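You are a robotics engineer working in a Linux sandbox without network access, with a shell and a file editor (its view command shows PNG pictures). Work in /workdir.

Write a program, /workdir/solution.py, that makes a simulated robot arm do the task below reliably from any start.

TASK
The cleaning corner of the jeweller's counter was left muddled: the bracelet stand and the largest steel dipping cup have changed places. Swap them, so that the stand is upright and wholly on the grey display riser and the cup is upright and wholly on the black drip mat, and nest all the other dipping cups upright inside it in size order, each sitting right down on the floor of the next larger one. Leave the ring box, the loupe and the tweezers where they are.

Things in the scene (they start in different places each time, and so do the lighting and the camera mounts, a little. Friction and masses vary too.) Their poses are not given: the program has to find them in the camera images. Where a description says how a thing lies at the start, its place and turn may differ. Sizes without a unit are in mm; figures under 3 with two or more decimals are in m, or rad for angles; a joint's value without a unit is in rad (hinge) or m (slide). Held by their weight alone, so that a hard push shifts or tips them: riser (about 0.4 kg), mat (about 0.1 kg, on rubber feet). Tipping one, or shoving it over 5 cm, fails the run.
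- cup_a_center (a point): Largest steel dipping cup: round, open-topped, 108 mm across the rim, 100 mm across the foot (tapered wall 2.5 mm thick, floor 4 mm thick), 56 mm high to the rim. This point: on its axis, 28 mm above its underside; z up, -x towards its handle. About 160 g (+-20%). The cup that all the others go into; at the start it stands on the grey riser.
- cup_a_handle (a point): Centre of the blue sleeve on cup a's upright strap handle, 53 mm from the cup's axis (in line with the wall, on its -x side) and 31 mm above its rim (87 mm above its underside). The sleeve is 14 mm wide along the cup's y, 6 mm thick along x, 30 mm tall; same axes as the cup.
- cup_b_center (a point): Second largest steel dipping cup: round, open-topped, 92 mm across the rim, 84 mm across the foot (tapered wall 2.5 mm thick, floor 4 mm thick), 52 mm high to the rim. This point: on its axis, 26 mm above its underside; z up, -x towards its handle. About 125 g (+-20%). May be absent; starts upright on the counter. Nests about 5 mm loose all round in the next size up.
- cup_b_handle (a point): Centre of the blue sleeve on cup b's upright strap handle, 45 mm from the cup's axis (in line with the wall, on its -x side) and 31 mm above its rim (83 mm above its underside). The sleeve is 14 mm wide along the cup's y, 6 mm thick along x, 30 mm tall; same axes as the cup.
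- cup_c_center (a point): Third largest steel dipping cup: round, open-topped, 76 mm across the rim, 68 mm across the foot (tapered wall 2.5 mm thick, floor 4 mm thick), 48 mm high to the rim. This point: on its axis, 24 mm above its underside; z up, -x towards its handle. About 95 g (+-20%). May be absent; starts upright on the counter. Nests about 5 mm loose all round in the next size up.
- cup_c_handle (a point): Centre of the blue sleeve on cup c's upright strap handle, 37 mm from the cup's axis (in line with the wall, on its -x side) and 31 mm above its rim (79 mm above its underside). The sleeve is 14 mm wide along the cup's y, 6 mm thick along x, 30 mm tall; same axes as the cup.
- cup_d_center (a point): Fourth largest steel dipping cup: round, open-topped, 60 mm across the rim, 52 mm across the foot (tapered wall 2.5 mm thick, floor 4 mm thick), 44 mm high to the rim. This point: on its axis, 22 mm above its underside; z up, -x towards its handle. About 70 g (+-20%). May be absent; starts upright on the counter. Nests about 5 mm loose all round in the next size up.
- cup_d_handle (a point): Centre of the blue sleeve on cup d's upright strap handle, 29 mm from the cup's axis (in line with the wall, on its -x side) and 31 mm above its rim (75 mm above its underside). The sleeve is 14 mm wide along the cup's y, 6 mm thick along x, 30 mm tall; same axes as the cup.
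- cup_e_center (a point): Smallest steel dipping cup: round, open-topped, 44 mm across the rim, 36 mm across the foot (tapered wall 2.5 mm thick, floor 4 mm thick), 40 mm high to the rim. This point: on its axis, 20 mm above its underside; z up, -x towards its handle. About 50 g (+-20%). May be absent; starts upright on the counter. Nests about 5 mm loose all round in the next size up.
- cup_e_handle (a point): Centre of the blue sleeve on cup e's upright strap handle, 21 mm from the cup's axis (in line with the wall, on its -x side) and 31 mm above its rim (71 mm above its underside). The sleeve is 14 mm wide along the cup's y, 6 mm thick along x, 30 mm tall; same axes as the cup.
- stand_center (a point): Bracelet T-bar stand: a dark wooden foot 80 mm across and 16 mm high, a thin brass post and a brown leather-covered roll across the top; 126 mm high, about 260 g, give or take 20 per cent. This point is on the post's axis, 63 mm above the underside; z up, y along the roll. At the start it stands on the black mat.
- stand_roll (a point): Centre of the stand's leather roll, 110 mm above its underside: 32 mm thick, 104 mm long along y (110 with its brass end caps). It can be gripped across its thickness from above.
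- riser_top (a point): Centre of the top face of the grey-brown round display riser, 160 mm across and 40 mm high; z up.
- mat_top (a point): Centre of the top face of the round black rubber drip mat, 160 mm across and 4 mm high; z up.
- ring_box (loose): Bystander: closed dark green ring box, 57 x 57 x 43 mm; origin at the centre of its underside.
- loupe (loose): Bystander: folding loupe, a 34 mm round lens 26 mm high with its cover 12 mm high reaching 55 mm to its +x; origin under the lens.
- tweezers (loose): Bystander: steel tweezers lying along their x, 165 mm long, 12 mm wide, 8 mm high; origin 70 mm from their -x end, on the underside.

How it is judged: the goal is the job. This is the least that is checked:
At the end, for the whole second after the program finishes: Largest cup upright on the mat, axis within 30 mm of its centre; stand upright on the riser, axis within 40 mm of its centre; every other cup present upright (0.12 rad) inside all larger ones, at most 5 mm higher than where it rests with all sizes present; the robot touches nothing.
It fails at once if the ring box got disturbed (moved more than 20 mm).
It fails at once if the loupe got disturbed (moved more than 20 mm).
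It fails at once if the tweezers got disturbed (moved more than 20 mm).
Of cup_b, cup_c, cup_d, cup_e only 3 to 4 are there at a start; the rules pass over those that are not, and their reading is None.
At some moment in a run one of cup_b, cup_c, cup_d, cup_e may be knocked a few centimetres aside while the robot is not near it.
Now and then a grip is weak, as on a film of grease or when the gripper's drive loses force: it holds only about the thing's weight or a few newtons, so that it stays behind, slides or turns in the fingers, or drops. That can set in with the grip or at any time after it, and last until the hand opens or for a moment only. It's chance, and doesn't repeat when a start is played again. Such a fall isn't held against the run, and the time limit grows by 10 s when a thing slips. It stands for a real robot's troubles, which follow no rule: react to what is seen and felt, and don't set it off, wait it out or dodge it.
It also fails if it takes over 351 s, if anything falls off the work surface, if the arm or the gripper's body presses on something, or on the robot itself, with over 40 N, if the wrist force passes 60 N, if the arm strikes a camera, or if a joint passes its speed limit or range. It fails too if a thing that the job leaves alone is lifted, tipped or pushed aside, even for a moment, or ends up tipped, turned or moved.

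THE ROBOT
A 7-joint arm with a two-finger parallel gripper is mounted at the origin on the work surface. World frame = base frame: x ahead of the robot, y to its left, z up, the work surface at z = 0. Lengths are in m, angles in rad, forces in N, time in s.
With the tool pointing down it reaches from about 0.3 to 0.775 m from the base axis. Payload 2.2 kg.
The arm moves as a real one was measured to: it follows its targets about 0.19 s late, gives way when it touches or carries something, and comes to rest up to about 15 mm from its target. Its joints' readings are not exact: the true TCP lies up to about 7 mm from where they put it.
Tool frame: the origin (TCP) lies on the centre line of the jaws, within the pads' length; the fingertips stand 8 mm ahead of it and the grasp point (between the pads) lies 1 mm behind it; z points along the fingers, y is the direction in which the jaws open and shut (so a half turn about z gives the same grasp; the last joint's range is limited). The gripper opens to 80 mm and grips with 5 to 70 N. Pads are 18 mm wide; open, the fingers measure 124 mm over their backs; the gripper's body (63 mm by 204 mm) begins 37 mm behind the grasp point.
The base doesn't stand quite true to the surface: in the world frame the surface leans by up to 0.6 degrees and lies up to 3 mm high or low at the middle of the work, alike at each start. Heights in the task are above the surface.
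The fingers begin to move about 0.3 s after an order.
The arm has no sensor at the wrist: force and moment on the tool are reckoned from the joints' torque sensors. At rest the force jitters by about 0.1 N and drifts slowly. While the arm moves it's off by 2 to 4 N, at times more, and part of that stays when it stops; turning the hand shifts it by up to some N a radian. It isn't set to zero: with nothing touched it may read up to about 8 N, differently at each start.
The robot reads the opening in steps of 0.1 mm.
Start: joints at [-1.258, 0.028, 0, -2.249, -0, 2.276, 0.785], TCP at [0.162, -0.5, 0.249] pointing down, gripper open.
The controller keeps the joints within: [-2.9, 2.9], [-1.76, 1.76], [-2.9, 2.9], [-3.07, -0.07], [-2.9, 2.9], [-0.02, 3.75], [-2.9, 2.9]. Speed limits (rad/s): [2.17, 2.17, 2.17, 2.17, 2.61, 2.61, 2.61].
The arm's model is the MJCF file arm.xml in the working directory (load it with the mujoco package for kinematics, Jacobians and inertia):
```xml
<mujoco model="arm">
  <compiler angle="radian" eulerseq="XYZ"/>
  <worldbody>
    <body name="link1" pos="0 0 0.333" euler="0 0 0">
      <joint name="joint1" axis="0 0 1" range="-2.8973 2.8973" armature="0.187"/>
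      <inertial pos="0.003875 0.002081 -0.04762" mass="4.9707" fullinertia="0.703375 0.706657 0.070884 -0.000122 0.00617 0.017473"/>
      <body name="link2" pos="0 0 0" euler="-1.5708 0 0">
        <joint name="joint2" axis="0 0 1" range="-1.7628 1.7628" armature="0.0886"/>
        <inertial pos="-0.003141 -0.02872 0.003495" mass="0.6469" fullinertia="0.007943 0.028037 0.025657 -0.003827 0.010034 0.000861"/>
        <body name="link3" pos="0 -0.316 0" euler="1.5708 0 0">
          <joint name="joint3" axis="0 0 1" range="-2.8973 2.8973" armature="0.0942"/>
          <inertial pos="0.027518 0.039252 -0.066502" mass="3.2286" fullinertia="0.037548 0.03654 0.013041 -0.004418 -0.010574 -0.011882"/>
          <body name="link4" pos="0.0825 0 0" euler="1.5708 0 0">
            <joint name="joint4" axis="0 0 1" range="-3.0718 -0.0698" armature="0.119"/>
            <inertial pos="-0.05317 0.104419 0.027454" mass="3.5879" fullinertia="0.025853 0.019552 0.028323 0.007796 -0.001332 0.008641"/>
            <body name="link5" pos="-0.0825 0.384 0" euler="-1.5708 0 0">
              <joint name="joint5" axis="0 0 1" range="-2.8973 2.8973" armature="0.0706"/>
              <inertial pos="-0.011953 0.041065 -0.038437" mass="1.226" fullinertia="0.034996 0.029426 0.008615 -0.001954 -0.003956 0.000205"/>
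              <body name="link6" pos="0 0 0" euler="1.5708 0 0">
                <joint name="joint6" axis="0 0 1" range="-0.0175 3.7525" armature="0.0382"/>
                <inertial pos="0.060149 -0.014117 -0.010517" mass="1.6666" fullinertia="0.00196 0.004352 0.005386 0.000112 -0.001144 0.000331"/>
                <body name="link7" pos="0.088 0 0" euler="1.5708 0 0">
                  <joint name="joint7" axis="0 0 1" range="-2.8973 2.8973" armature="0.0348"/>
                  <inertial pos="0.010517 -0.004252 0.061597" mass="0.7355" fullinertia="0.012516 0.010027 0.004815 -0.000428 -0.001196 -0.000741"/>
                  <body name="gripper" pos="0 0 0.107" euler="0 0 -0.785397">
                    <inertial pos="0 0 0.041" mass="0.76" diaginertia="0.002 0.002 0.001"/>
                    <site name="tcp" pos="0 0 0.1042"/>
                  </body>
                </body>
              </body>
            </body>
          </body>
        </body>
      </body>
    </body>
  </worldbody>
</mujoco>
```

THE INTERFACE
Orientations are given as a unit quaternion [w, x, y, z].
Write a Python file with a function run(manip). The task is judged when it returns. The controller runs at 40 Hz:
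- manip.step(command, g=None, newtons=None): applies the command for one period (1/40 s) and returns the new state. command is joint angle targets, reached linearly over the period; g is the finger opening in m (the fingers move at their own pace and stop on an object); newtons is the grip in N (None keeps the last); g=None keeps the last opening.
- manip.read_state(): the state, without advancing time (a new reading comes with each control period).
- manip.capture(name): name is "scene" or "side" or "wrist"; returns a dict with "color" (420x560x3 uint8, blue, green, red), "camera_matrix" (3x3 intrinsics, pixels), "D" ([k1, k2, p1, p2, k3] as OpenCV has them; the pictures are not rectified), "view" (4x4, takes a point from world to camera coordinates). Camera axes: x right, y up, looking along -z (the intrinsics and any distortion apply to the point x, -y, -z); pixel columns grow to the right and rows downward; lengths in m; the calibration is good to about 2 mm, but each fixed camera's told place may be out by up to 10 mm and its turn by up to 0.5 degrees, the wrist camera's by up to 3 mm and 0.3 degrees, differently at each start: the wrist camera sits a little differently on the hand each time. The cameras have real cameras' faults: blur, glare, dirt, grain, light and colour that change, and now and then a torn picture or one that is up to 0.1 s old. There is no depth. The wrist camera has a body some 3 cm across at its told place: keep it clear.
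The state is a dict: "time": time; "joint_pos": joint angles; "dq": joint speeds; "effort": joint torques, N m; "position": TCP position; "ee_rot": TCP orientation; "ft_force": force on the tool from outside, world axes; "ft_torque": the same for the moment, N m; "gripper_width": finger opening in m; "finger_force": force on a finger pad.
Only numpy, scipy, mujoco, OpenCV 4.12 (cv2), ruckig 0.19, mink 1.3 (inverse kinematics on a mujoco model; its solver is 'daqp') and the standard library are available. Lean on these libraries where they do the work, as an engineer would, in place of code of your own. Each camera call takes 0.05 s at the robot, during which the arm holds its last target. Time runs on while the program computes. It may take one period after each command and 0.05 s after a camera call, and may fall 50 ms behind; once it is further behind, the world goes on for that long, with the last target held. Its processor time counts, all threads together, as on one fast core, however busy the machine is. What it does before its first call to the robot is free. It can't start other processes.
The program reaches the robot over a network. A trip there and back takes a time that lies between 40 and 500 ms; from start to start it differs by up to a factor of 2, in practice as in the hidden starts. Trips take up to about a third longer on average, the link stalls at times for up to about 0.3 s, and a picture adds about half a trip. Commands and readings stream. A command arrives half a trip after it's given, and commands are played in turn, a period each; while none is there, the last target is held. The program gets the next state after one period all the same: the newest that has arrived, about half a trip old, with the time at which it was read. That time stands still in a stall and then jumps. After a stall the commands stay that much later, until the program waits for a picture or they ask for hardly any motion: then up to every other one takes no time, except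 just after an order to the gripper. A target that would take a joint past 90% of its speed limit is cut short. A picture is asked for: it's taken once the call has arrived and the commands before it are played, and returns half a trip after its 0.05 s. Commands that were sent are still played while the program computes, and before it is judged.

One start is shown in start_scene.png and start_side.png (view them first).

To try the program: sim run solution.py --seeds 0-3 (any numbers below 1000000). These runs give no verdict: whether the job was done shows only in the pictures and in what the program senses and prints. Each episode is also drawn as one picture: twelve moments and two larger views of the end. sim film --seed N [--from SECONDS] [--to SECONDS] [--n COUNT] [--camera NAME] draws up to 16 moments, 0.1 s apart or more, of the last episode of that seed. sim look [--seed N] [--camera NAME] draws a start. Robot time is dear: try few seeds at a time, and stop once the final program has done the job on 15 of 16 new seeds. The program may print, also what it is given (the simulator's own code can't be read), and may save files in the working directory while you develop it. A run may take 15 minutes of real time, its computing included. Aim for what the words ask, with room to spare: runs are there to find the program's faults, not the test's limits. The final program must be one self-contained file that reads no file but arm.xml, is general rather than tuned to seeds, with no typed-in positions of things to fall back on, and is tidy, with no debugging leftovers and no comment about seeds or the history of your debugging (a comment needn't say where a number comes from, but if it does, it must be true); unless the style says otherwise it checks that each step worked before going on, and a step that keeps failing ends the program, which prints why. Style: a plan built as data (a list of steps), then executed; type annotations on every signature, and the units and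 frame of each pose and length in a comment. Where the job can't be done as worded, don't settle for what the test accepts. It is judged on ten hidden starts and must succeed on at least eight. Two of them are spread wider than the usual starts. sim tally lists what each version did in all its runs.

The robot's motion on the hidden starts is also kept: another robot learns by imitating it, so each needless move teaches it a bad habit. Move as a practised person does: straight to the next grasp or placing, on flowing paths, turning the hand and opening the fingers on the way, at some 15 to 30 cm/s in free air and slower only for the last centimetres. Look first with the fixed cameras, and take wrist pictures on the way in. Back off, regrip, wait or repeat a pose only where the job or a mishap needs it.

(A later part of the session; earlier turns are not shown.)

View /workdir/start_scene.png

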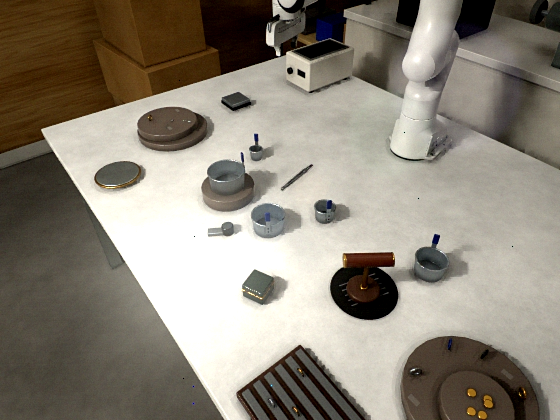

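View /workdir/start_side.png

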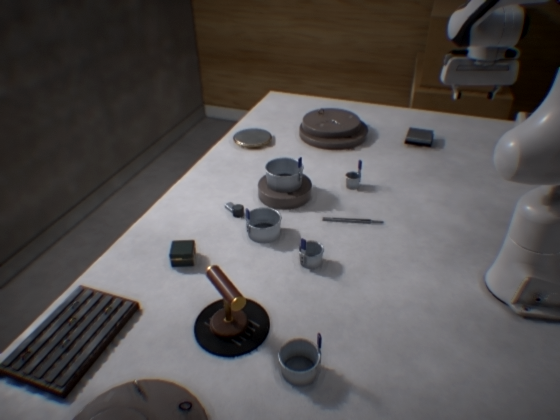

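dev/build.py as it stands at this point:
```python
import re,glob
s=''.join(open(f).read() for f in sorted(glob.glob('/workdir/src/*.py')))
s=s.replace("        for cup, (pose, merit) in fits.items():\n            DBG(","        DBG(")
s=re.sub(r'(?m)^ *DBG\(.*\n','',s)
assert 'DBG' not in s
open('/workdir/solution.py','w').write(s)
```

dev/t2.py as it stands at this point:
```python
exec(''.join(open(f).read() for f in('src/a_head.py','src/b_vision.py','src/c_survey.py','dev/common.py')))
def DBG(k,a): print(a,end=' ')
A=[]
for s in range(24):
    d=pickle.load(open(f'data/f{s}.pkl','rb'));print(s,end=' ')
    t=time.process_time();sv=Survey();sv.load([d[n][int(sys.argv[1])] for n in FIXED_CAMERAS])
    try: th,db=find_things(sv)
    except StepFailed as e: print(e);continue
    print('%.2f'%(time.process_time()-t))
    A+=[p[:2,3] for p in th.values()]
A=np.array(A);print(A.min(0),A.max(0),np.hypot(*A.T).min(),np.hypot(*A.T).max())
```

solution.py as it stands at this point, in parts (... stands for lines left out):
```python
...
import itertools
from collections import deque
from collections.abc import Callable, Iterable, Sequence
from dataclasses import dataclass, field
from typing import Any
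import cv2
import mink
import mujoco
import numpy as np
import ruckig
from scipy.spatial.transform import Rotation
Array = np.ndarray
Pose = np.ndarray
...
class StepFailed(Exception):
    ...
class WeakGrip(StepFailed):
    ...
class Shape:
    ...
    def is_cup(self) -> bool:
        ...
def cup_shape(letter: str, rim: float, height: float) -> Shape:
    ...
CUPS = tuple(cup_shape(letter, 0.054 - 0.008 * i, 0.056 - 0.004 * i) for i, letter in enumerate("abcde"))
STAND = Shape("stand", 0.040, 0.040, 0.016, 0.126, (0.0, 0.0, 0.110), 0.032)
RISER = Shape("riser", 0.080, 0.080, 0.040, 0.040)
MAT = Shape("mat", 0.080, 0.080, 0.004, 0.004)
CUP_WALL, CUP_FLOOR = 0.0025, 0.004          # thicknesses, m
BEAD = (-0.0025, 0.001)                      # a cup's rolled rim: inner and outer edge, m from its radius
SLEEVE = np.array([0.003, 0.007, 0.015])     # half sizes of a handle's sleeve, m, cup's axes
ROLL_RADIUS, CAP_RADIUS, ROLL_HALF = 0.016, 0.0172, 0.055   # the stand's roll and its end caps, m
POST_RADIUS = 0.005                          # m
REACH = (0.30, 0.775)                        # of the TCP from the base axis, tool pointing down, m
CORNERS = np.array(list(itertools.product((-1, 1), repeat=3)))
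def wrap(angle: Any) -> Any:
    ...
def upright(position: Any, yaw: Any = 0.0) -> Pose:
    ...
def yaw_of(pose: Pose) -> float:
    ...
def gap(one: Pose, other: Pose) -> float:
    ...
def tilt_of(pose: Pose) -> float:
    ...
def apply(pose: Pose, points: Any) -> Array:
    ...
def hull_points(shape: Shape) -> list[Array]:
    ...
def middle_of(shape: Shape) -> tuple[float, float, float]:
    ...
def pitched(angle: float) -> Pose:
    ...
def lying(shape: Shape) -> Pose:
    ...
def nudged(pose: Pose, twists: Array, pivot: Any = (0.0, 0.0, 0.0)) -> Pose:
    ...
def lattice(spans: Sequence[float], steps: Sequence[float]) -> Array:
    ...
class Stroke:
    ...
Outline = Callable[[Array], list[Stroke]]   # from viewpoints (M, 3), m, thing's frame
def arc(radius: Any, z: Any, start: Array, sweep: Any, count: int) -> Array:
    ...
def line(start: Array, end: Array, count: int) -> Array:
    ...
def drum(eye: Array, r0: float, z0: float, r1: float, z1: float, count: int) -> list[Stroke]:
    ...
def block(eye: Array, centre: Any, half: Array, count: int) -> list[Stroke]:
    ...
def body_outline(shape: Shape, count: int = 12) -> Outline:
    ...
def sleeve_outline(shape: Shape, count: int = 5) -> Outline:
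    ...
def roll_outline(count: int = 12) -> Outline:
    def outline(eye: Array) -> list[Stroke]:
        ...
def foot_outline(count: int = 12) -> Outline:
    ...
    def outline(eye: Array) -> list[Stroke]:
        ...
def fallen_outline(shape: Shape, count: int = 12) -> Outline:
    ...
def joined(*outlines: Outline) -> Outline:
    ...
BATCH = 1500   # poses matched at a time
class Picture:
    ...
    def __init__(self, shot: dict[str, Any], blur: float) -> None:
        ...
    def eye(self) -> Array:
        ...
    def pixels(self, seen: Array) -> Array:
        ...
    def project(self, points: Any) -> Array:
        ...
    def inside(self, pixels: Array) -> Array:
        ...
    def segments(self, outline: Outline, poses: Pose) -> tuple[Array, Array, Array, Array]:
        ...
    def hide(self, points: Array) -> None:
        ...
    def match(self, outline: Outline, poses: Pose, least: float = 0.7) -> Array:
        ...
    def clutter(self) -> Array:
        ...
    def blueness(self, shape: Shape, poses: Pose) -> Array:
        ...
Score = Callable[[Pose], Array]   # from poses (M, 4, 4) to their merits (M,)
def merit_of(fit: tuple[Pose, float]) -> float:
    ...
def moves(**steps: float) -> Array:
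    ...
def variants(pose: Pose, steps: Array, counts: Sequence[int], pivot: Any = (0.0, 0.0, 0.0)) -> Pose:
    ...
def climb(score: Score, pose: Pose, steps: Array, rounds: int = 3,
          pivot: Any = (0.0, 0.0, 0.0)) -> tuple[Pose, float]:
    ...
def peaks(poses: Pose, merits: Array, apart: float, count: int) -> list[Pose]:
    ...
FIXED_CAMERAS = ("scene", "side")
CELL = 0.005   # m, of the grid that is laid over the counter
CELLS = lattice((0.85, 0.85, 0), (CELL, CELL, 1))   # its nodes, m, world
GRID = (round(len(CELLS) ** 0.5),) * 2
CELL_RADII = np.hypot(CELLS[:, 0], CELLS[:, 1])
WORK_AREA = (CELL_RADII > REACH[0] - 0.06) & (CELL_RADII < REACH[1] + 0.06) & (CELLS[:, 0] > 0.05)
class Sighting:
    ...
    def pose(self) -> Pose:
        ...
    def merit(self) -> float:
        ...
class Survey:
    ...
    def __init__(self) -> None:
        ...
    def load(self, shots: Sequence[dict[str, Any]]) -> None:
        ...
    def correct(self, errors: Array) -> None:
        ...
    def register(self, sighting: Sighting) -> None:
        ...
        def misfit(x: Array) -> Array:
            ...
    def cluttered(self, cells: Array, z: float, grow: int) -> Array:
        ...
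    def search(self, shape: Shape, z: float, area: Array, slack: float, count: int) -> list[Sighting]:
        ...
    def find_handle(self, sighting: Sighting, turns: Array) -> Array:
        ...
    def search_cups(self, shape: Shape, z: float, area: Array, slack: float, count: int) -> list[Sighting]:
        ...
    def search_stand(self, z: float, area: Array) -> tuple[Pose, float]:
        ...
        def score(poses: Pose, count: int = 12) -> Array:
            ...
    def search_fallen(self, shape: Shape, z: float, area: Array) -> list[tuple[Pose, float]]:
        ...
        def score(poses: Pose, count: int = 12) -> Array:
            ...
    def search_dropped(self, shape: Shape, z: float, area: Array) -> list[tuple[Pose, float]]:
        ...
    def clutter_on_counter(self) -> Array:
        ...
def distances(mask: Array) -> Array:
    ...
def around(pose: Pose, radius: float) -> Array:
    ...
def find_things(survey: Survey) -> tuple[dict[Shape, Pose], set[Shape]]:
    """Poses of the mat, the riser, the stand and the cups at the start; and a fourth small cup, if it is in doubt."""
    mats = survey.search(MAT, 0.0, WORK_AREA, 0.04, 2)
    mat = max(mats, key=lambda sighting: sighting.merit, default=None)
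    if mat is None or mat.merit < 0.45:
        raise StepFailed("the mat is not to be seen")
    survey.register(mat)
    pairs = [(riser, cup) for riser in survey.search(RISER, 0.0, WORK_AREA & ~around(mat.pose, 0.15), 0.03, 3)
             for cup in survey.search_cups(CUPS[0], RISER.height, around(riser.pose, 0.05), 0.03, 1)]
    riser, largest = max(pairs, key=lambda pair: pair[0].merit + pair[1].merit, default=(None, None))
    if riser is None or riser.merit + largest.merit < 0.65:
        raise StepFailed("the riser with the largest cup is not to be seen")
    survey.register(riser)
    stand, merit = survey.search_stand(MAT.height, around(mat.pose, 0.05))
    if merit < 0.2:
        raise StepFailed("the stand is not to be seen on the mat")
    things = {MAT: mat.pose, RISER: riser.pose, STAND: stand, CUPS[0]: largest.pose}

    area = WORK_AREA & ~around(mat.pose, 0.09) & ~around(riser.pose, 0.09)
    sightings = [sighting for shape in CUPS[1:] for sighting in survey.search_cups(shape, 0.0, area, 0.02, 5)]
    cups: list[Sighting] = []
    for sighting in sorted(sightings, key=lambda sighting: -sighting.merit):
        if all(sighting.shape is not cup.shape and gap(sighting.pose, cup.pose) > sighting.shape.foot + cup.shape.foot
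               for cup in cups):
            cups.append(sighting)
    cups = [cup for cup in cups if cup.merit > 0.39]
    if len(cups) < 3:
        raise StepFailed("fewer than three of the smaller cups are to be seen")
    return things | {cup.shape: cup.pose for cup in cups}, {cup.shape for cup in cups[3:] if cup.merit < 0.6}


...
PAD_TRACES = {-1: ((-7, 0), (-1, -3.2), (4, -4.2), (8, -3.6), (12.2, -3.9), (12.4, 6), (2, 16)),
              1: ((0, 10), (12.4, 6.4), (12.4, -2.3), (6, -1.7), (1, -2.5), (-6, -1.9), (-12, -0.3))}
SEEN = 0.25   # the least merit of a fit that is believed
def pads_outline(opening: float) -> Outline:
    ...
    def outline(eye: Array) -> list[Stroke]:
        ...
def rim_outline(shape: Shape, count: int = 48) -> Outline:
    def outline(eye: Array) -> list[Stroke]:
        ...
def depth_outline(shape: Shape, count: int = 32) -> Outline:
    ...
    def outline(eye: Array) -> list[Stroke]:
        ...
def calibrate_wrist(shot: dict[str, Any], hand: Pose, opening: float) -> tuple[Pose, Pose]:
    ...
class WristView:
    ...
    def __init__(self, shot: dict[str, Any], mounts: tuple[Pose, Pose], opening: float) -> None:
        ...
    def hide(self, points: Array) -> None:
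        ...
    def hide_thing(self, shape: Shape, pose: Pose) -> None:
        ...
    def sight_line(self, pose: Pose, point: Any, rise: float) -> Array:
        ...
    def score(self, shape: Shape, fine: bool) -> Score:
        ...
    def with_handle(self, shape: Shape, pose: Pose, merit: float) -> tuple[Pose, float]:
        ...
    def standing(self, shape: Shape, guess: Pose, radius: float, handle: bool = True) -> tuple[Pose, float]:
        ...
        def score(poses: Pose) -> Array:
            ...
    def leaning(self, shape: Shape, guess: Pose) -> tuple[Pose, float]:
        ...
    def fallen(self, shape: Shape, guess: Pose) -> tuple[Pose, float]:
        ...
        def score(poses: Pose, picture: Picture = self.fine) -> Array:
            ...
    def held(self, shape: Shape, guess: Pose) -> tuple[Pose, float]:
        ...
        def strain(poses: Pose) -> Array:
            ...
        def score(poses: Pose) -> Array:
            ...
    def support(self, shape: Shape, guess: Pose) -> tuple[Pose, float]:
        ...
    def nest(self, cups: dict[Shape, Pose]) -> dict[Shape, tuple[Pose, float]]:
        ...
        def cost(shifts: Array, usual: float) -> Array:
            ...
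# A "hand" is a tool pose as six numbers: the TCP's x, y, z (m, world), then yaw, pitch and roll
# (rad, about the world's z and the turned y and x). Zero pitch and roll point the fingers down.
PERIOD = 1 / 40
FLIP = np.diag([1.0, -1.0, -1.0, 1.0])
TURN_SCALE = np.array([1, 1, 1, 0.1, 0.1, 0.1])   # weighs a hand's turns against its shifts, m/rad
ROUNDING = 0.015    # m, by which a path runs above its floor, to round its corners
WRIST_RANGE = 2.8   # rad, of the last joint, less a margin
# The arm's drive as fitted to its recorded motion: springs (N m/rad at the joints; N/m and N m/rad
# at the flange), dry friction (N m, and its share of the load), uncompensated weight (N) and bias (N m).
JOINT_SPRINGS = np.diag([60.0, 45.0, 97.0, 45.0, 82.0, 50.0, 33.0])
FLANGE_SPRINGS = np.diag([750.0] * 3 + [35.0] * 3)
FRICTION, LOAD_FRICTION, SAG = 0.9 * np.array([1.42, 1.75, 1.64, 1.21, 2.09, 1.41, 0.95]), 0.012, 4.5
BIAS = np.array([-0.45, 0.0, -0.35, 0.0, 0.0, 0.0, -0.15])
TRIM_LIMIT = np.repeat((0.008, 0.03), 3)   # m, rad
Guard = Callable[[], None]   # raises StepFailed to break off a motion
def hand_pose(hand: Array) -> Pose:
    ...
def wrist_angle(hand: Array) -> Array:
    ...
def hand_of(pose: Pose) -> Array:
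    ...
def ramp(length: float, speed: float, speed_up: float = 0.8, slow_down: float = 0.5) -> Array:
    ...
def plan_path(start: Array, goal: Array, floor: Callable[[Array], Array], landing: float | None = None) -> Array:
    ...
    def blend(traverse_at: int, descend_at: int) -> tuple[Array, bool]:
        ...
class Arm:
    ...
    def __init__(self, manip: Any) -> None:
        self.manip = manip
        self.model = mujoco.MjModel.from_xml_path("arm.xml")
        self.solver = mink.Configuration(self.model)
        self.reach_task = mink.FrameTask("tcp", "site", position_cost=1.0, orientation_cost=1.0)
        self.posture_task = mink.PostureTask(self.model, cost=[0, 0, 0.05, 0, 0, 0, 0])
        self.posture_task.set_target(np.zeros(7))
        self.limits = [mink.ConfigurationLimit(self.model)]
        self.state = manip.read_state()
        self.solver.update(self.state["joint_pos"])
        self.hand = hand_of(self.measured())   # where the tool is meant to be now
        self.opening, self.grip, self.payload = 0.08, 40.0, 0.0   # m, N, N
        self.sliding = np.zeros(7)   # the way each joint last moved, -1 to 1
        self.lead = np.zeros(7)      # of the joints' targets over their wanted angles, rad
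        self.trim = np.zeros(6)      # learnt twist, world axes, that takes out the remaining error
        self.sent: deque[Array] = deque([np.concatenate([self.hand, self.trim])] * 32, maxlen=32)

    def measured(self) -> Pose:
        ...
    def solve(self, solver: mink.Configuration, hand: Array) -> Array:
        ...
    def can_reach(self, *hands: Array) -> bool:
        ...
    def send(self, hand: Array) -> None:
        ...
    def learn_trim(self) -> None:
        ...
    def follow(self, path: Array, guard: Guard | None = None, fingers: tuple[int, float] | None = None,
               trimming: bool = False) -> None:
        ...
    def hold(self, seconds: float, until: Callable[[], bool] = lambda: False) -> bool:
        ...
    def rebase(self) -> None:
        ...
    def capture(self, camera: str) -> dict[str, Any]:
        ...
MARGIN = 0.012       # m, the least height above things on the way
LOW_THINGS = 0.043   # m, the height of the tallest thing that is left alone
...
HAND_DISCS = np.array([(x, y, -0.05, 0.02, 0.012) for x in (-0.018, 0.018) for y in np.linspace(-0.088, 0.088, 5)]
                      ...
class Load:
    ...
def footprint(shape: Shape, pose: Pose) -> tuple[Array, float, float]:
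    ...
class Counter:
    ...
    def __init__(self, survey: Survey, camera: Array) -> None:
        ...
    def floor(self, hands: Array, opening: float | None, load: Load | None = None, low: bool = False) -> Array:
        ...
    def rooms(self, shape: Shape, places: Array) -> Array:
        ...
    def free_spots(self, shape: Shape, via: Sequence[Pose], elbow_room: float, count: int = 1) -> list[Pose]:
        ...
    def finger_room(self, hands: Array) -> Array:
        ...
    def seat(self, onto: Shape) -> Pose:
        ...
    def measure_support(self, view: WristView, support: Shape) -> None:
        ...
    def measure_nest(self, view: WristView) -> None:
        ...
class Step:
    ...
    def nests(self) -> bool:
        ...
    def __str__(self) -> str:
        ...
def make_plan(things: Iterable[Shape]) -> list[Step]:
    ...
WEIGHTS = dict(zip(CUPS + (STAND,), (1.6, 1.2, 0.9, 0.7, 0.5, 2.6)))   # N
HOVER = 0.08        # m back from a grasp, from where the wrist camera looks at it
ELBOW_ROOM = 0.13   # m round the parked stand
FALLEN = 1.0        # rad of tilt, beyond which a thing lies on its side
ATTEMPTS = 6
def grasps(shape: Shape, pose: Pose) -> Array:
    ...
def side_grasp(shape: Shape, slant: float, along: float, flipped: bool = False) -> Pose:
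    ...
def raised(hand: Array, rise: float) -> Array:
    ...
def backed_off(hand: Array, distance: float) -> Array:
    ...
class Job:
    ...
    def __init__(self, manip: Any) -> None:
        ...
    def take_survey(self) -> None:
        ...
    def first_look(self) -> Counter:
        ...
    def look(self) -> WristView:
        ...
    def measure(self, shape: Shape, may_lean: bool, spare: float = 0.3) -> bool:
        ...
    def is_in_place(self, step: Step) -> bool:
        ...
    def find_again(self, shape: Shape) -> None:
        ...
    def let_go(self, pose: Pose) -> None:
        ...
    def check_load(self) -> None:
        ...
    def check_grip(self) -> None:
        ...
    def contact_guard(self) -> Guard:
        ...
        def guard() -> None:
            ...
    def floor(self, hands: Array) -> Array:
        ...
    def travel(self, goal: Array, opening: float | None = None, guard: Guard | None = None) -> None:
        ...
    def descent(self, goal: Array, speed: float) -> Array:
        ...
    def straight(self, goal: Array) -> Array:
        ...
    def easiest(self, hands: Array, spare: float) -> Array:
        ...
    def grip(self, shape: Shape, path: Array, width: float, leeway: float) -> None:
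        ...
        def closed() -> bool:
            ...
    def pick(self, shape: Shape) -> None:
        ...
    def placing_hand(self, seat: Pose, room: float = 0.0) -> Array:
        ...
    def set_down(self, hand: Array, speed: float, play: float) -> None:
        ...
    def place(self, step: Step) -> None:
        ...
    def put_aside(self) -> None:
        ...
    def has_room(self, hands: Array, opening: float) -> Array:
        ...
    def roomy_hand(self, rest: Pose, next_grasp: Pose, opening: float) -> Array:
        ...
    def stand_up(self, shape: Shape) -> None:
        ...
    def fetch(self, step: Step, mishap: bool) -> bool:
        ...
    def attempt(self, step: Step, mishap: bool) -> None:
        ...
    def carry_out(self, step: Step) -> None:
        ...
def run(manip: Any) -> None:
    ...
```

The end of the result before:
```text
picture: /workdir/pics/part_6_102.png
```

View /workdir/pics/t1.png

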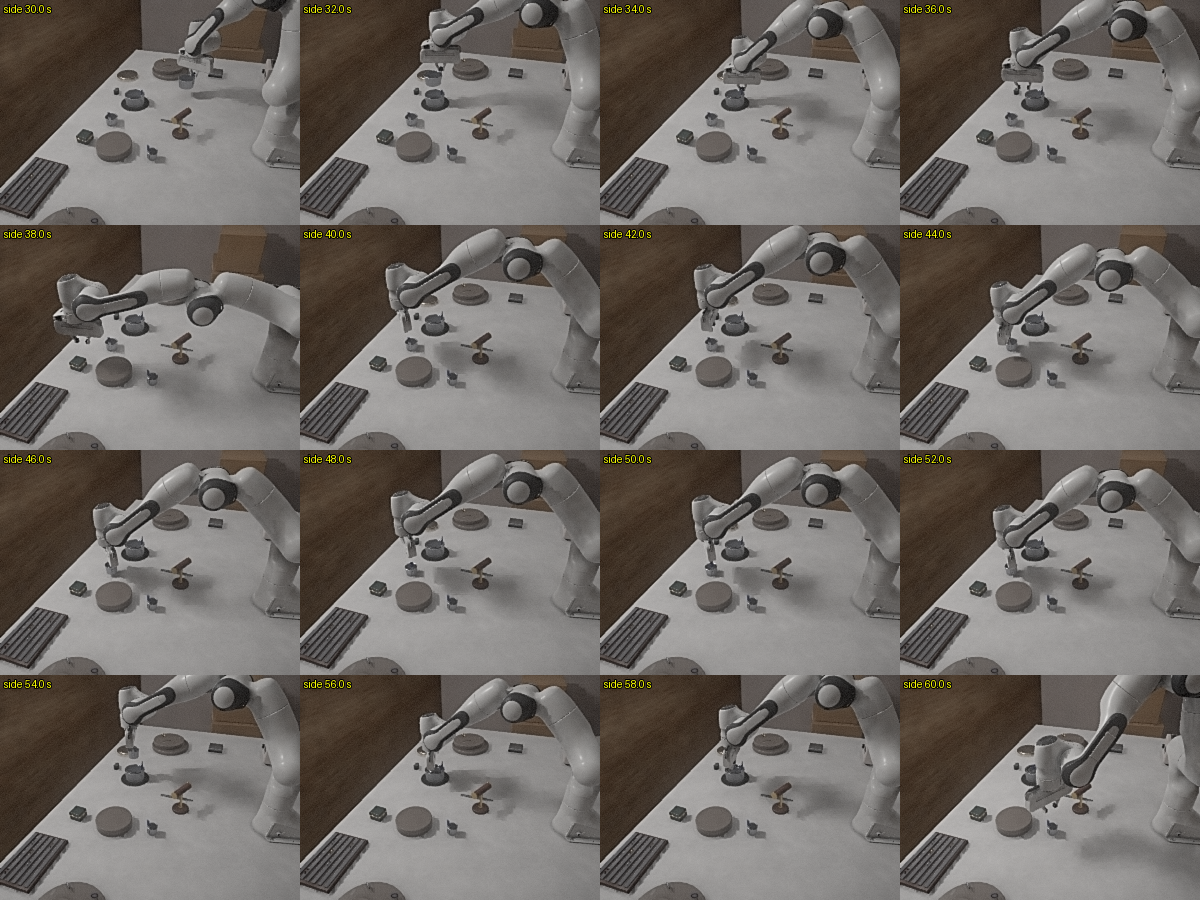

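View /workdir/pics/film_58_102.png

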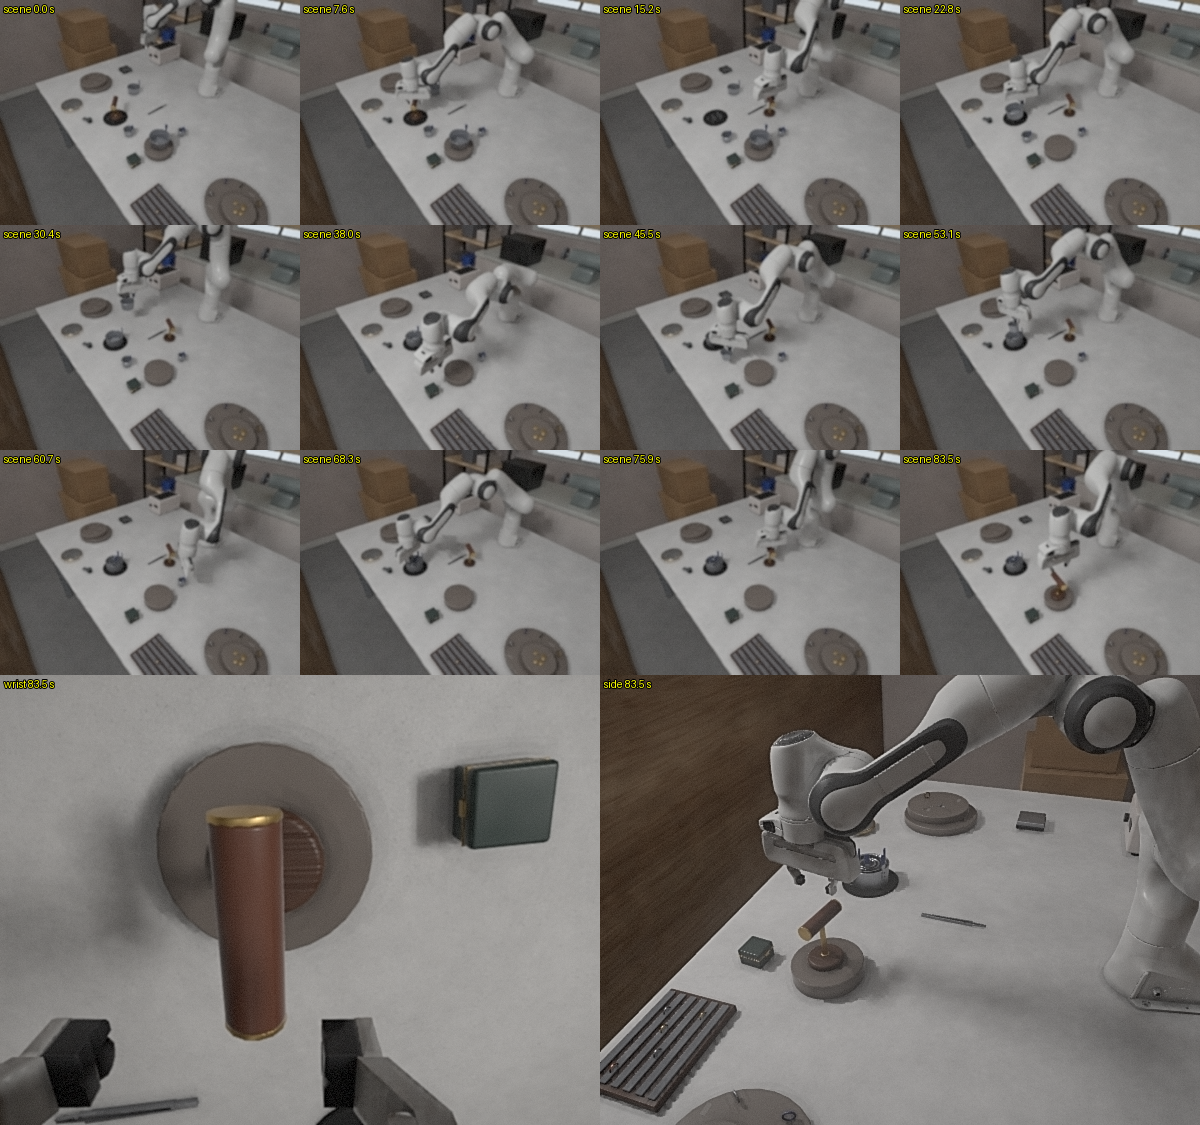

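```bash
cd /workdir; sim film --seed 102 --from 36 --to 39 --n 16 --camera side; cp $(ls -t pics/part_*_102.png | head -1) pics/t1.png; sim film --seed 102 --from 36 --to 42 --n 16 --camera wrist; cp $(ls -t pics/part_*_102.png | head -1) pics/t0.png
```

View /workdir/pics/t1.png

View /workdir/pics/t0.png

```text
picture: /workdir/pics/part_7_102.png
picture: /workdir/pics/part_8_102.png
```

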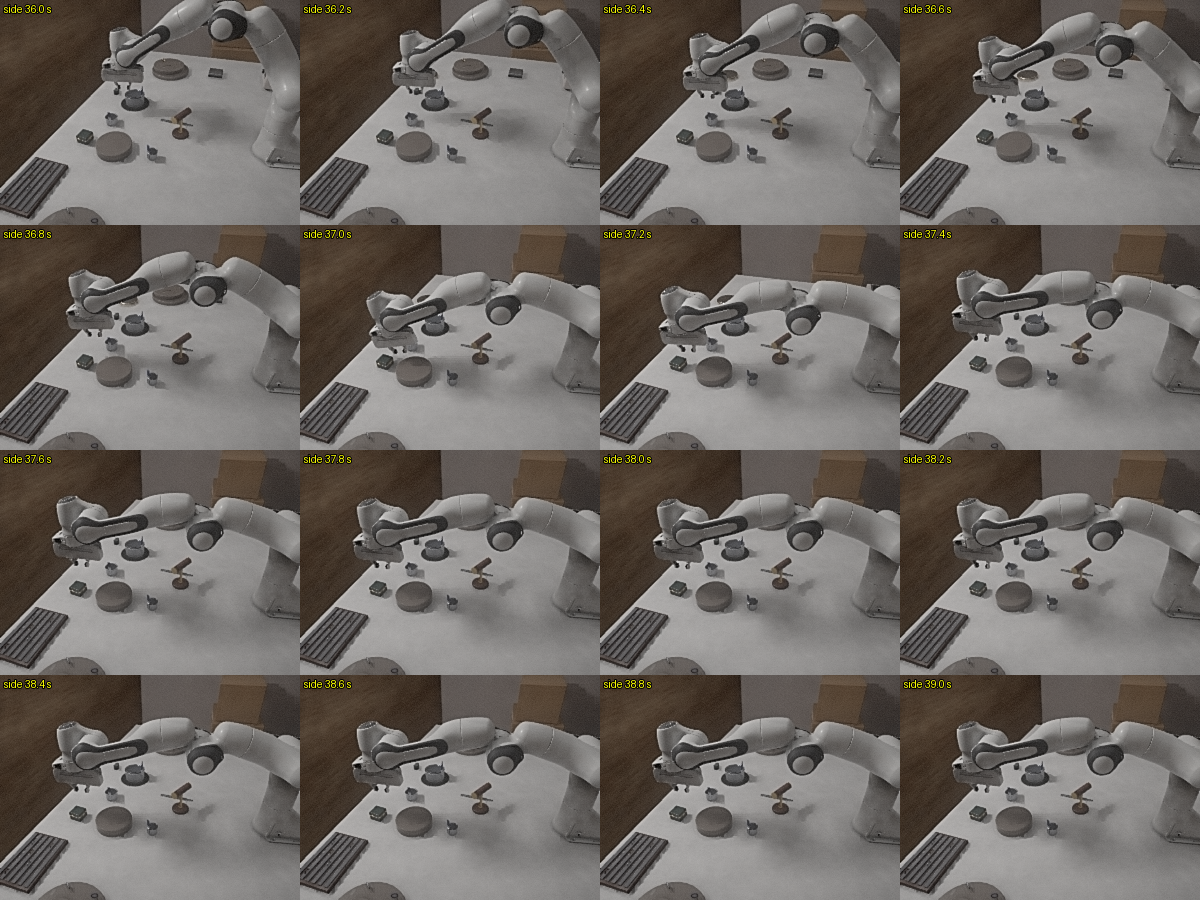

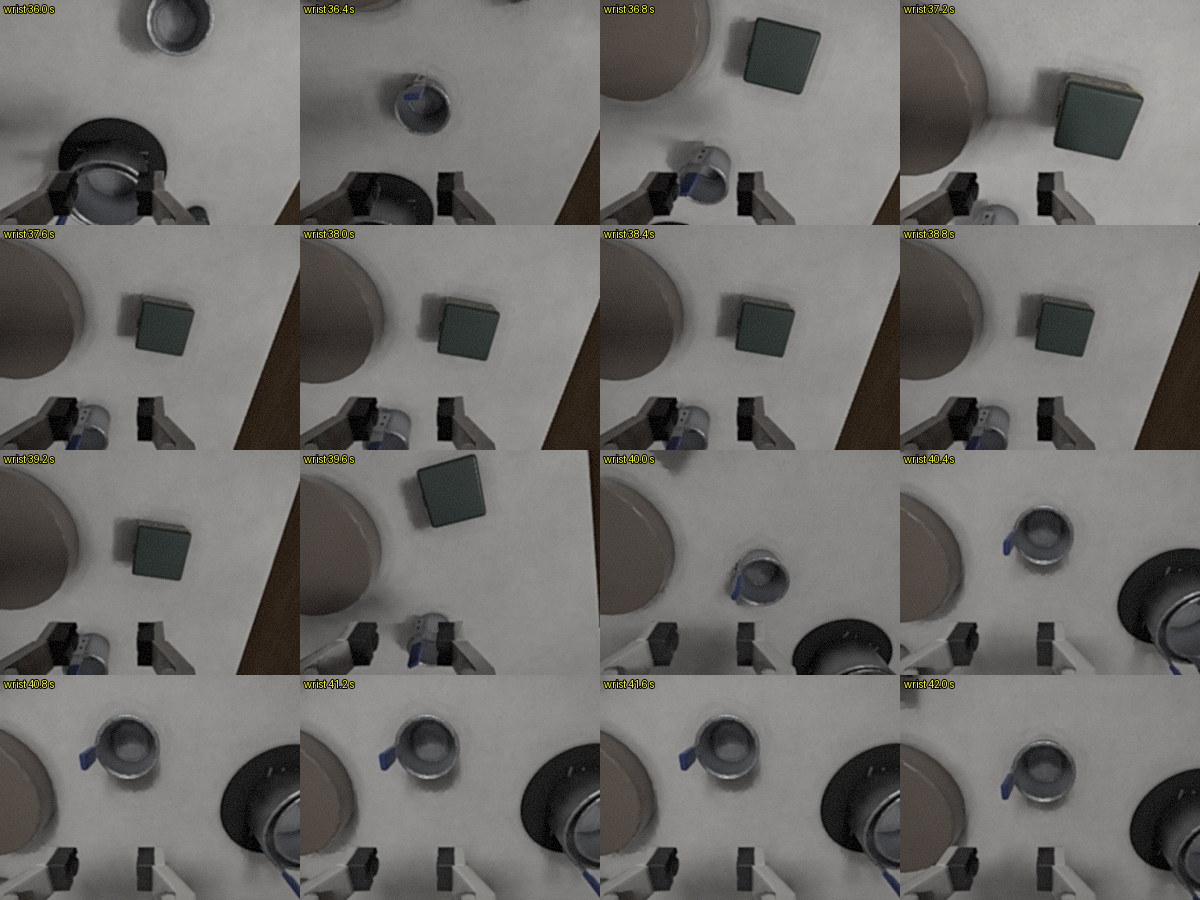

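```bash
cd /workdir; cat dev/probe.py; ls data | head -50
```

```bash
cd /workdir; cat > dev/t14.py <<'P'
exec(open('solution.py').read())
class M:
    def __init__(s):
        s.q=np.array([-1.258,0.028,0,-2.249,0,2.276,0.785]);s.m=mujoco.MjModel.from_xml_path('arm.xml');s.d=mujoco.MjData(s.m);s.t=0;s.L=[]
    def read_state(s):
        s.d.qpos[:]=s.q;mujoco.mj_kinematics(s.m,s.d)
        return dict(time=s.t,joint_pos=s.q.copy(),position=s.d.site_xpos[0].copy(),ee_rot=Rotation.from_matrix(s.d.site_xmat[0].reshape(3,3)).as_quat(scalar_first=True))
    def step(s,q,g,n):
        v=np.abs(q-s.q).max()*40;s.q=q.copy();s.t+=.025;st=s.read_state();s.L.append((*st['position'],v,q[3]));return st
import sys
for lim in (None,-0.8):
  for r,z in ((.75,.16),(.775,.16),(.775,.24),(.79,.16),(.81,.16),(.84,.16),(.84,.24)):
    m=M();a=Arm(m)
    if lim: a.model.jnt_range[3,1]=lim;a.limits=[mink.ConfigurationLimit(a.model)]
    a.follow(plan_path(a.hand,np.array([.6,-.2,z,0,0,0]),lambda h:0*h[:,0]));m.L=[]
    a.follow(plan_path(a.hand,np.array([r*.97,r*.243,z,0.3,0,0]),lambda h:0*h[:,0]));a.hold(.3)
    L=np.array(m.L);print(lim,r,z,'z',L[:,2].min().round(3),L[:,2].max().round(3),'r',np.hypot(*L[-1,:2]).round(3),'vmax',L[:,3].max().round(2),'q4',L[:,4].max().round(2))
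P
python3 dev/t14.py
```

```text
import numpy as np, pickle, time, os
def run(m):
    out={'s':m.read_state()}
    for n in ('scene','side'):
        out[n]=[m.capture(n) for k in range(2)]
    out['wrist']=[m.capture('wrist')]
    tag=int(abs(out['scene'][0]['view'][0,3])*1e7)
    print(tag, m.read_state()['time'])
    pickle.dump(out,open(f'data/p_{tag}.pkl','wb'))
f0.pkl
f1.pkl
f10.pkl
f11.pkl
f12.pkl
f13.pkl
f14.pkl
f15.pkl
f16.pkl
f17.pkl
f18.pkl
f19.pkl
f2.pkl
f20.pkl
f21.pkl
f22.pkl
f23.pkl
f3.pkl
f4.pkl
f5.pkl
f6.pkl
f7.pkl
f8.pkl
f9.pkl
handles.pkl
id_slow.pkl
last.log
mount.npy
old
probe.log
run0.log
run0.pkl
run1.log
run1.pkl
run10.log
run10.pkl
run11.log
run11.pkl
run110.log
run110.pkl
run12.log
run12.pkl
run13.log
run13.pkl
run14.log
run14.pkl
run15.log
run15.pkl
run16.log
run16.pkl
```

```text
None 0.75 0.16 z 0.161 0.163 r 0.754 vmax 0.69 q4 -1.23
None 0.775 0.16 z 0.161 0.163 r 0.778 vmax 0.87 q4 -1.02
None 0.775 0.24 z 0.242 0.244 r 0.778 vmax 0.92 q4 -0.93
None 0.79 0.16 z 0.161 0.164 r 0.793 vmax 1.02 q4 -0.85
None 0.81 0.16 z 0.161 0.166 r 0.806 vmax 23.72 q4 -0.22
None 0.84 0.16 z 0.16 0.164 r 0.798 vmax 36.83 q4 -0.07
None 0.84 0.24 z 0.205 0.244 r 0.798 vmax 66.81 q4 -0.09
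-0.8 0.75 0.16 z 0.161 0.163 r 0.754 vmax 0.69 q4 -1.23
-0.8 0.775 0.16 z 0.161 0.163 r 0.778 vmax 0.87 q4 -1.02
-0.8 0.775 0.24 z 0.242 0.244 r 0.778 vmax 0.92 q4 -0.93
-0.8 0.79 0.16 z 0.161 0.164 r 0.793 vmax 1.02 q4 -0.85
-0.8 0.81 0.16 z 0.161 0.164 r 0.804 vmax 1.5 q4 -0.76
-0.8 0.84 0.16 z 0.16 0.163 r 0.805 vmax 2.49 q4 -0.76
-0.8 0.84 0.24 z 0.235 0.244 r 0.798 vmax 2.23 q4 -0.76
```

```bash
cd /workdir; (sim run dev/probe.py --seeds 102; sim run dev/probe.py --seeds 200-215) > data/probe2.log 2>&1; python3 - <<'P'
import re,os
t=open('/workdir/data/probe2.log').read()
for sd,tag in re.findall(r'seed (\d+): ran.*?printed:\s+(\d+)',t,re.S): os.rename(f'/workdir/data/p_{tag}.pkl',f'/workdir/data/f{sd}.pkl')
P
cat > dev/t2.py <<'P'
s=''.join(open(f).read() for f in('src/a_head.py','src/b_vision.py','src/c_survey.py','dev/common.py'))
exec(re.sub(r"DBG\('survey'.*","DBG(survey,cups)",s) if (re:=__import__('re')) else 0)
def DBG(sv,cups):
    for c in cups:
        b=[];g=[]
        for p,v in zip(sv.pictures,c.views):
            bl=p.blueness(c.shape,v@upright((0,0,0),np.linspace(0,6.28,72)));b.append(bl[0]-np.percentile(bl,30))
            px=p.project(apply(v,lattice((.01,.01,.01),(.005,)*3)+middle_of(c.shape)))[None];g.append(cv2.remap(p.grey,px,None,1).mean())
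        if c.merit<.7 or max(b)<.3: print(f'| {c.shape.name[-1]} m{c.merit:.2f} h{c.handle:.2f} blue {b[0]:.2f} {b[1]:.2f} grey {g[0]:.2f} {g[1]:.2f} r{np.hypot(*c.pose[:2,3]):.2f}',end=' ')
for s in list(range(24))+[102]+list(range(200,216)):
    d=pickle.load(open(f'data/f{s}.pkl','rb'));print(s,end=' ')
    sv=Survey();sv.load([d[n][int(sys.argv[1])] for n in FIXED_CAMERAS])
    try: th,db=find_things(sv);print('n',len(th)-4,len(db))
    except StepFailed as e: print(e)
P
python3 dev/t2.py 0 & python3 dev/t2.py 1 > /tmp/b; wait; tail -17 /tmp/b
```

```text
0 | e m0.19 h-0.01 blue 0.00 -0.00 grey 0.40 0.77 r0.78 n 3 0
1 n 4 0
2 | c m0.35 h0.04 blue 0.00 0.04 grey 0.51 0.73 r0.81 n 3 0
3 n 4 0
4 | b m0.30 h0.07 blue 0.23 0.15 grey 0.36 0.29 r0.69 n 3 0
5 | e m0.29 h0.06 blue 0.14 -0.00 grey 0.46 0.76 r0.79 n 3 0
6 | e m0.68 h0.36 blue 0.62 0.20 grey 0.56 0.78 r0.54 n 4 0
7 | d m0.27 h0.03 blue 0.02 0.00 grey 0.23 0.75 r0.77 n 3 0
8 | e m0.22 h0.01 blue -0.02 0.00 grey 0.49 0.77 r0.82 n 3 0
9 | d m0.61 h0.27 blue 0.84 0.17 grey 0.52 0.82 r0.58 | b m0.27 h0.05 blue 0.05 -0.00 grey 0.33 0.58 r0.83 n 3 0
10 | e m0.68 h0.33 blue 0.76 0.22 grey 0.55 0.55 r0.70 | c m0.34 h0.03 blue -0.00 0.05 grey 0.45 0.26 r0.79 n 3 0
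11 | e m0.69 h0.28 blue 0.31 0.07 grey 0.59 0.82 r0.66 n 4 0
12 | e m0.52 h0.26 blue 0.75 0.21 grey 0.65 0.75 r0.49 n 4 1
13 | e m0.33 h0.09 blue 0.00 0.23 grey 0.69 0.40 r0.78 n 3 0
14 | d m0.65 h0.30 blue 0.83 0.25 grey 0.34 0.77 r0.64 n 4 0
15 | e m0.21 h-0.01 blue 0.00 0.01 grey 0.52 0.65 r0.72 n 3 0
16 | c m0.68 h0.33 blue 0.30 0.25 grey 0.70 0.81 r0.47 | e m0.66 h0.33 blue 0.79 0.18 grey 0.64 0.74 r0.47 n 4 0
17 | c m0.31 h0.06 blue -0.00 -0.00 grey 0.47 0.75 r0.78 n 3 0
18 n 4 0
19 n 4 0
20 n 4 0
21 n 4 0
22 n 4 0
23 | b m0.63 h0.27 blue 0.97 0.27 grey 0.35 0.69 r0.51 | c m0.33 h0.01 blue -0.00 0.00 grey 0.16 0.61 r0.78 n 3 0
102 | b m0.89 h0.30 blue 0.20 0.24 grey 0.36 0.78 r0.56 | d m0.67 h0.25 blue 0.56 0.18 grey 0.46 0.85 r0.70 | c m0.39 h0.06 blue -0.01 0.00 grey 0.15 0.72 r0.81 n 4 1
200 | c m0.70 h0.29 blue 0.91 0.25 grey 0.28 0.26 r0.53 n 4 0
201 n 4 0
202 | e m0.61 h0.23 blue 0.98 0.17 grey 0.40 0.37 r0.52 n 4 0
203 | e m0.59 h0.19 blue 0.00 0.65 grey 0.92 0.66 r0.44 | d m0.54 h0.25 blue 0.07 0.67 grey 0.95 0.71 r0.64 | b m0.27 h0.03 blue 0.00 0.14 grey 0.69 0.50 r0.69 n 3 0
204 n 4 0
205 n 4 0
206 | c m0.34 h0.06 blue 0.01 0.06 grey 0.17 0.69 r0.76 n 3 0
207 | b m0.29 h0.03 blue 0.00 0.21 grey 0.37 0.46 r0.68 n 3 0
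208 n 4 0
209 | d m0.68 h0.25 blue 0.07 0.12 grey 0.68 0.94 r0.47 | c m0.65 h0.25 blue 0.18 0.18 grey 0.81 0.86 r0.50 | e m0.60 h0.25 blue 0.38 0.22 grey 0.55 0.81 r0.68 n 4 0
210 | d m0.63 h0.19 blue 0.32 0.19 grey 0.83 0.86 r0.69 n 4 0
211 n 4 0
212 | b m0.65 h0.21 blue 0.42 0.03 grey 0.20 0.33 r0.59 | d m0.36 h0.05 blue 0.01 0.00 grey 0.13 0.40 r0.74 n 3 0
213 | e m0.62 h0.27 blue 0.25 0.17 grey 0.66 0.83 r0.59 n 4 0
214 | b m0.26 h0.01 blue 0.09 0.03 grey 0.37 0.60 r0.68 n 3 0
215 | c m0.68 h0.23 blue 0.30 0.30 grey 0.68 0.74 r0.71 | e m0.25 h0.02 blue -0.01 0.01 grey 0.87 0.72 r0.79 n 3 0
102 | b m0.89 h0.30 blue 0.20 0.24 grey 0.36 0.79 r0.56 | d m0.69 h0.26 blue 0.57 0.19 grey 0.46 0.83 r0.70 | c m0.39 h0.06 blue -0.01 0.00 grey 0.15 0.73 r0.81 n 4 1
200 | c m0.69 h0.29 blue 0.90 0.21 grey 0.29 0.27 r0.53 n 4 0
201 n 4 0
202 | e m0.61 h0.22 blue 0.97 0.17 grey 0.40 0.37 r0.52 n 4 0
203 | c m0.69 h0.27 blue 0.30 0.47 grey 0.71 0.32 r0.51 | e m0.52 h0.13 blue 0.01 0.33 grey 0.92 0.70 r0.44 | d m0.48 h0.18 blue 0.07 0.44 grey 0.95 0.58 r0.64 | b m0.30 h0.03 blue 0.00 0.21 grey 0.68 0.44 r0.69 n 3 0
204 n 4 0
205 n 4 0
206 | c m0.34 h0.06 blue 0.01 0.00 grey 0.20 0.69 r0.76 n 3 0
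207 | b m0.25 h0.02 blue 0.01 0.08 grey 0.42 0.50 r0.69 n 3 0
208 n 4 0
209 | d m0.66 h0.24 blue 0.06 0.11 grey 0.66 0.94 r0.47 | c m0.63 h0.24 blue 0.16 0.18 grey 0.83 0.86 r0.50 | e m0.60 h0.26 blue 0.40 0.28 grey 0.58 0.81 r0.68 n 4 0
210 | d m0.64 h0.20 blue 0.38 0.19 grey 0.78 0.85 r0.69 n 4 0
211 n 4 0
212 | b m0.68 h0.21 blue 0.38 0.16 grey 0.20 0.32 r0.59 | d m0.36 h0.06 blue 0.01 0.00 grey 0.13 0.40 r0.75 n 3 0
213 | e m0.62 h0.28 blue 0.26 0.18 grey 0.66 0.82 r0.59 n 4 0
214 | b m0.28 h0.02 blue 0.09 0.05 grey 0.37 0.61 r0.68 n 3 0
215 | c m0.68 h0.23 blue 0.29 0.30 grey 0.69 0.73 r0.71 | e m0.21 h-0.01 blue 0.02 0.00 grey 0.81 0.72 r0.79 n 3 0
```

```bash
cd /workdir; python3 - <<'P'
exec(open('dev/sub.py').read())
sub('src/c_survey.py',
'''    cups: list[Sighting] = []
''','''    sightings = [sighting for sighting in sightings if sighting.merit + sighting.handle > 0.54]   # a box has no handle
    cups: list[Sighting] = []
''',
'''    cups = [cup for cup in cups if cup.merit > 0.39]
''','')
sub('src/e_arm.py',
'''        self.solver = mink.Configuration(self.model)
''','''        self.model.joint("joint4").range[1] = ELBOW_LIMIT
        self.solver = mink.Configuration(self.model)
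''',
'''# The arm's drive as''','''ELBOW_LIMIT = -0.85   # rad; it keeps the elbow bent, and so the IK steady, at and beyond full reach
# The arm's drive as''')
P
python3 dev/build.py; python3 -m pyflakes solution.py; awk 'length>120' solution.py; sed -i 's/for lim in (None,-0.8)/for lim in (None,)/' dev/t14.py; python3 dev/t14.py
cat > dev/t2.py <<'P'
import re
s=''.join(open(f).read() for f in('src/a_head.py','src/b_vision.py','src/c_survey.py','dev/common.py'))
exec(re.sub(r"DBG\('survey'.*","DBG(sightings,cups)",s))
def DBG(al,cups):
    print(''.join(sorted(c.shape.name[-1] for c in cups)),'margin %.2f'%min(c.merit-max([y.merit for y in al if y.shape is not c.shape and gap(y.pose,c.pose)<.04]+[0]) for c in cups),end='')
for s in list(range(24))+[102]+list(range(200,216)):
    d=pickle.load(open(f'data/f{s}.pkl','rb'));print(s,end=' ')
    sv=Survey();sv.load([d[n][int(sys.argv[1])] for n in FIXED_CAMERAS])
    try: th,db=find_things(sv);print('',end='; ')
    except StepFailed as e: print(e)
P
python3 dev/t2.py 0 & python3 dev/t2.py 1 > /tmp/b; wait; echo; cat /tmp/b
```

```text
None 0.75 0.16 z 0.161 0.163 r 0.754 vmax 0.69 q4 -1.23
None 0.775 0.16 z 0.161 0.163 r 0.778 vmax 0.87 q4 -1.02
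None 0.775 0.24 z 0.242 0.244 r 0.778 vmax 0.92 q4 -0.93
None 0.79 0.16 z 0.161 0.164 r 0.793 vmax 1.02 q4 -0.85
None 0.81 0.16 z 0.161 0.163 r 0.801 vmax 1.44 q4 -0.81
None 0.84 0.16 z 0.16 0.163 r 0.802 vmax 2.19 q4 -0.81
None 0.84 0.24 z 0.234 0.244 r 0.795 vmax 2.21 q4 -0.81
0 bcd margin 0.22; 1 bcde margin 0.29; 2 bde margin 0.32; 3 bcde margin 0.32; 4 cde margin 0.36; 5 bcd margin 0.28; 6 bcde margin 0.29; 7 bce margin 0.27; 8 bcd margin 0.28; 9 cde margin 0.09; 10 bde margin 0.48; 11 bcde margin 0.30; 12 bcde margin 0.28; 13 bcd margin 0.20; 14 bcde margin 0.41; 15 bcd margin 0.20; 16 bcde margin 0.19; 17 bde margin 0.36; 18 bcde margin 0.23; 19 bcde margin 0.29; 20 bcde margin 0.27; 21 bcde margin 0.24; 22 bcde margin 0.36; 23 bde margin 0.20; 102 bde margin 0.42; 200 bcde margin 0.20; 201 bcde margin 0.17; 202 bcde margin 0.17; 203 cde margin 0.54; 204 bcde margin 0.26; 205 bcde margin 0.26; 206 bde margin 0.26; 207 cde margin 0.32; 208 bcde margin 0.32; 209 bcde margin 0.60; 210 bcde margin 0.16; 211 bcde margin 0.26; 212 bce margin 0.38; 213 bcde margin 0.37; 214 cde margin 0.28; 215 bcd margin 0.39; 
0 bcd margin 0.19; 1 bcde margin 0.30; 2 bde margin 0.33; 3 bcde margin 0.32; 4 cde margin 0.36; 5 bcd margin 0.21; 6 bcde margin 0.34; 7 bce margin 0.27; 8 bcd margin 0.28; 9 cde margin 0.09; 10 bde margin 0.37; 11 bcde margin 0.32; 12 bcde margin 0.29; 13 bcd margin 0.21; 14 bcde margin 0.39; 15 bcd margin 0.14; 16 bcde margin 0.19; 17 bde margin 0.30; 18 bcde margin 0.23; 19 bcde margin 0.28; 20 bcde margin 0.24; 21 bcde margin 0.24; 22 bcde margin 0.35; 23 bde margin 0.20; 102 bde margin 0.30; 200 bcde margin 0.21; 201 bcde margin 0.32; 202 bcde margin 0.17; 203 cde margin 0.48; 204 bcde margin 0.27; 205 bcde margin 0.27; 206 bde margin 0.25; 207 cde margin 0.29; 208 bcde margin 0.32; 209 bcde margin 0.60; 210 bcde margin 0.16; 211 bcde margin 0.71; 212 bce margin 0.39; 213 bcde margin 0.37; 214 cde margin 0.31; 215 bcd margin 0.41;
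```

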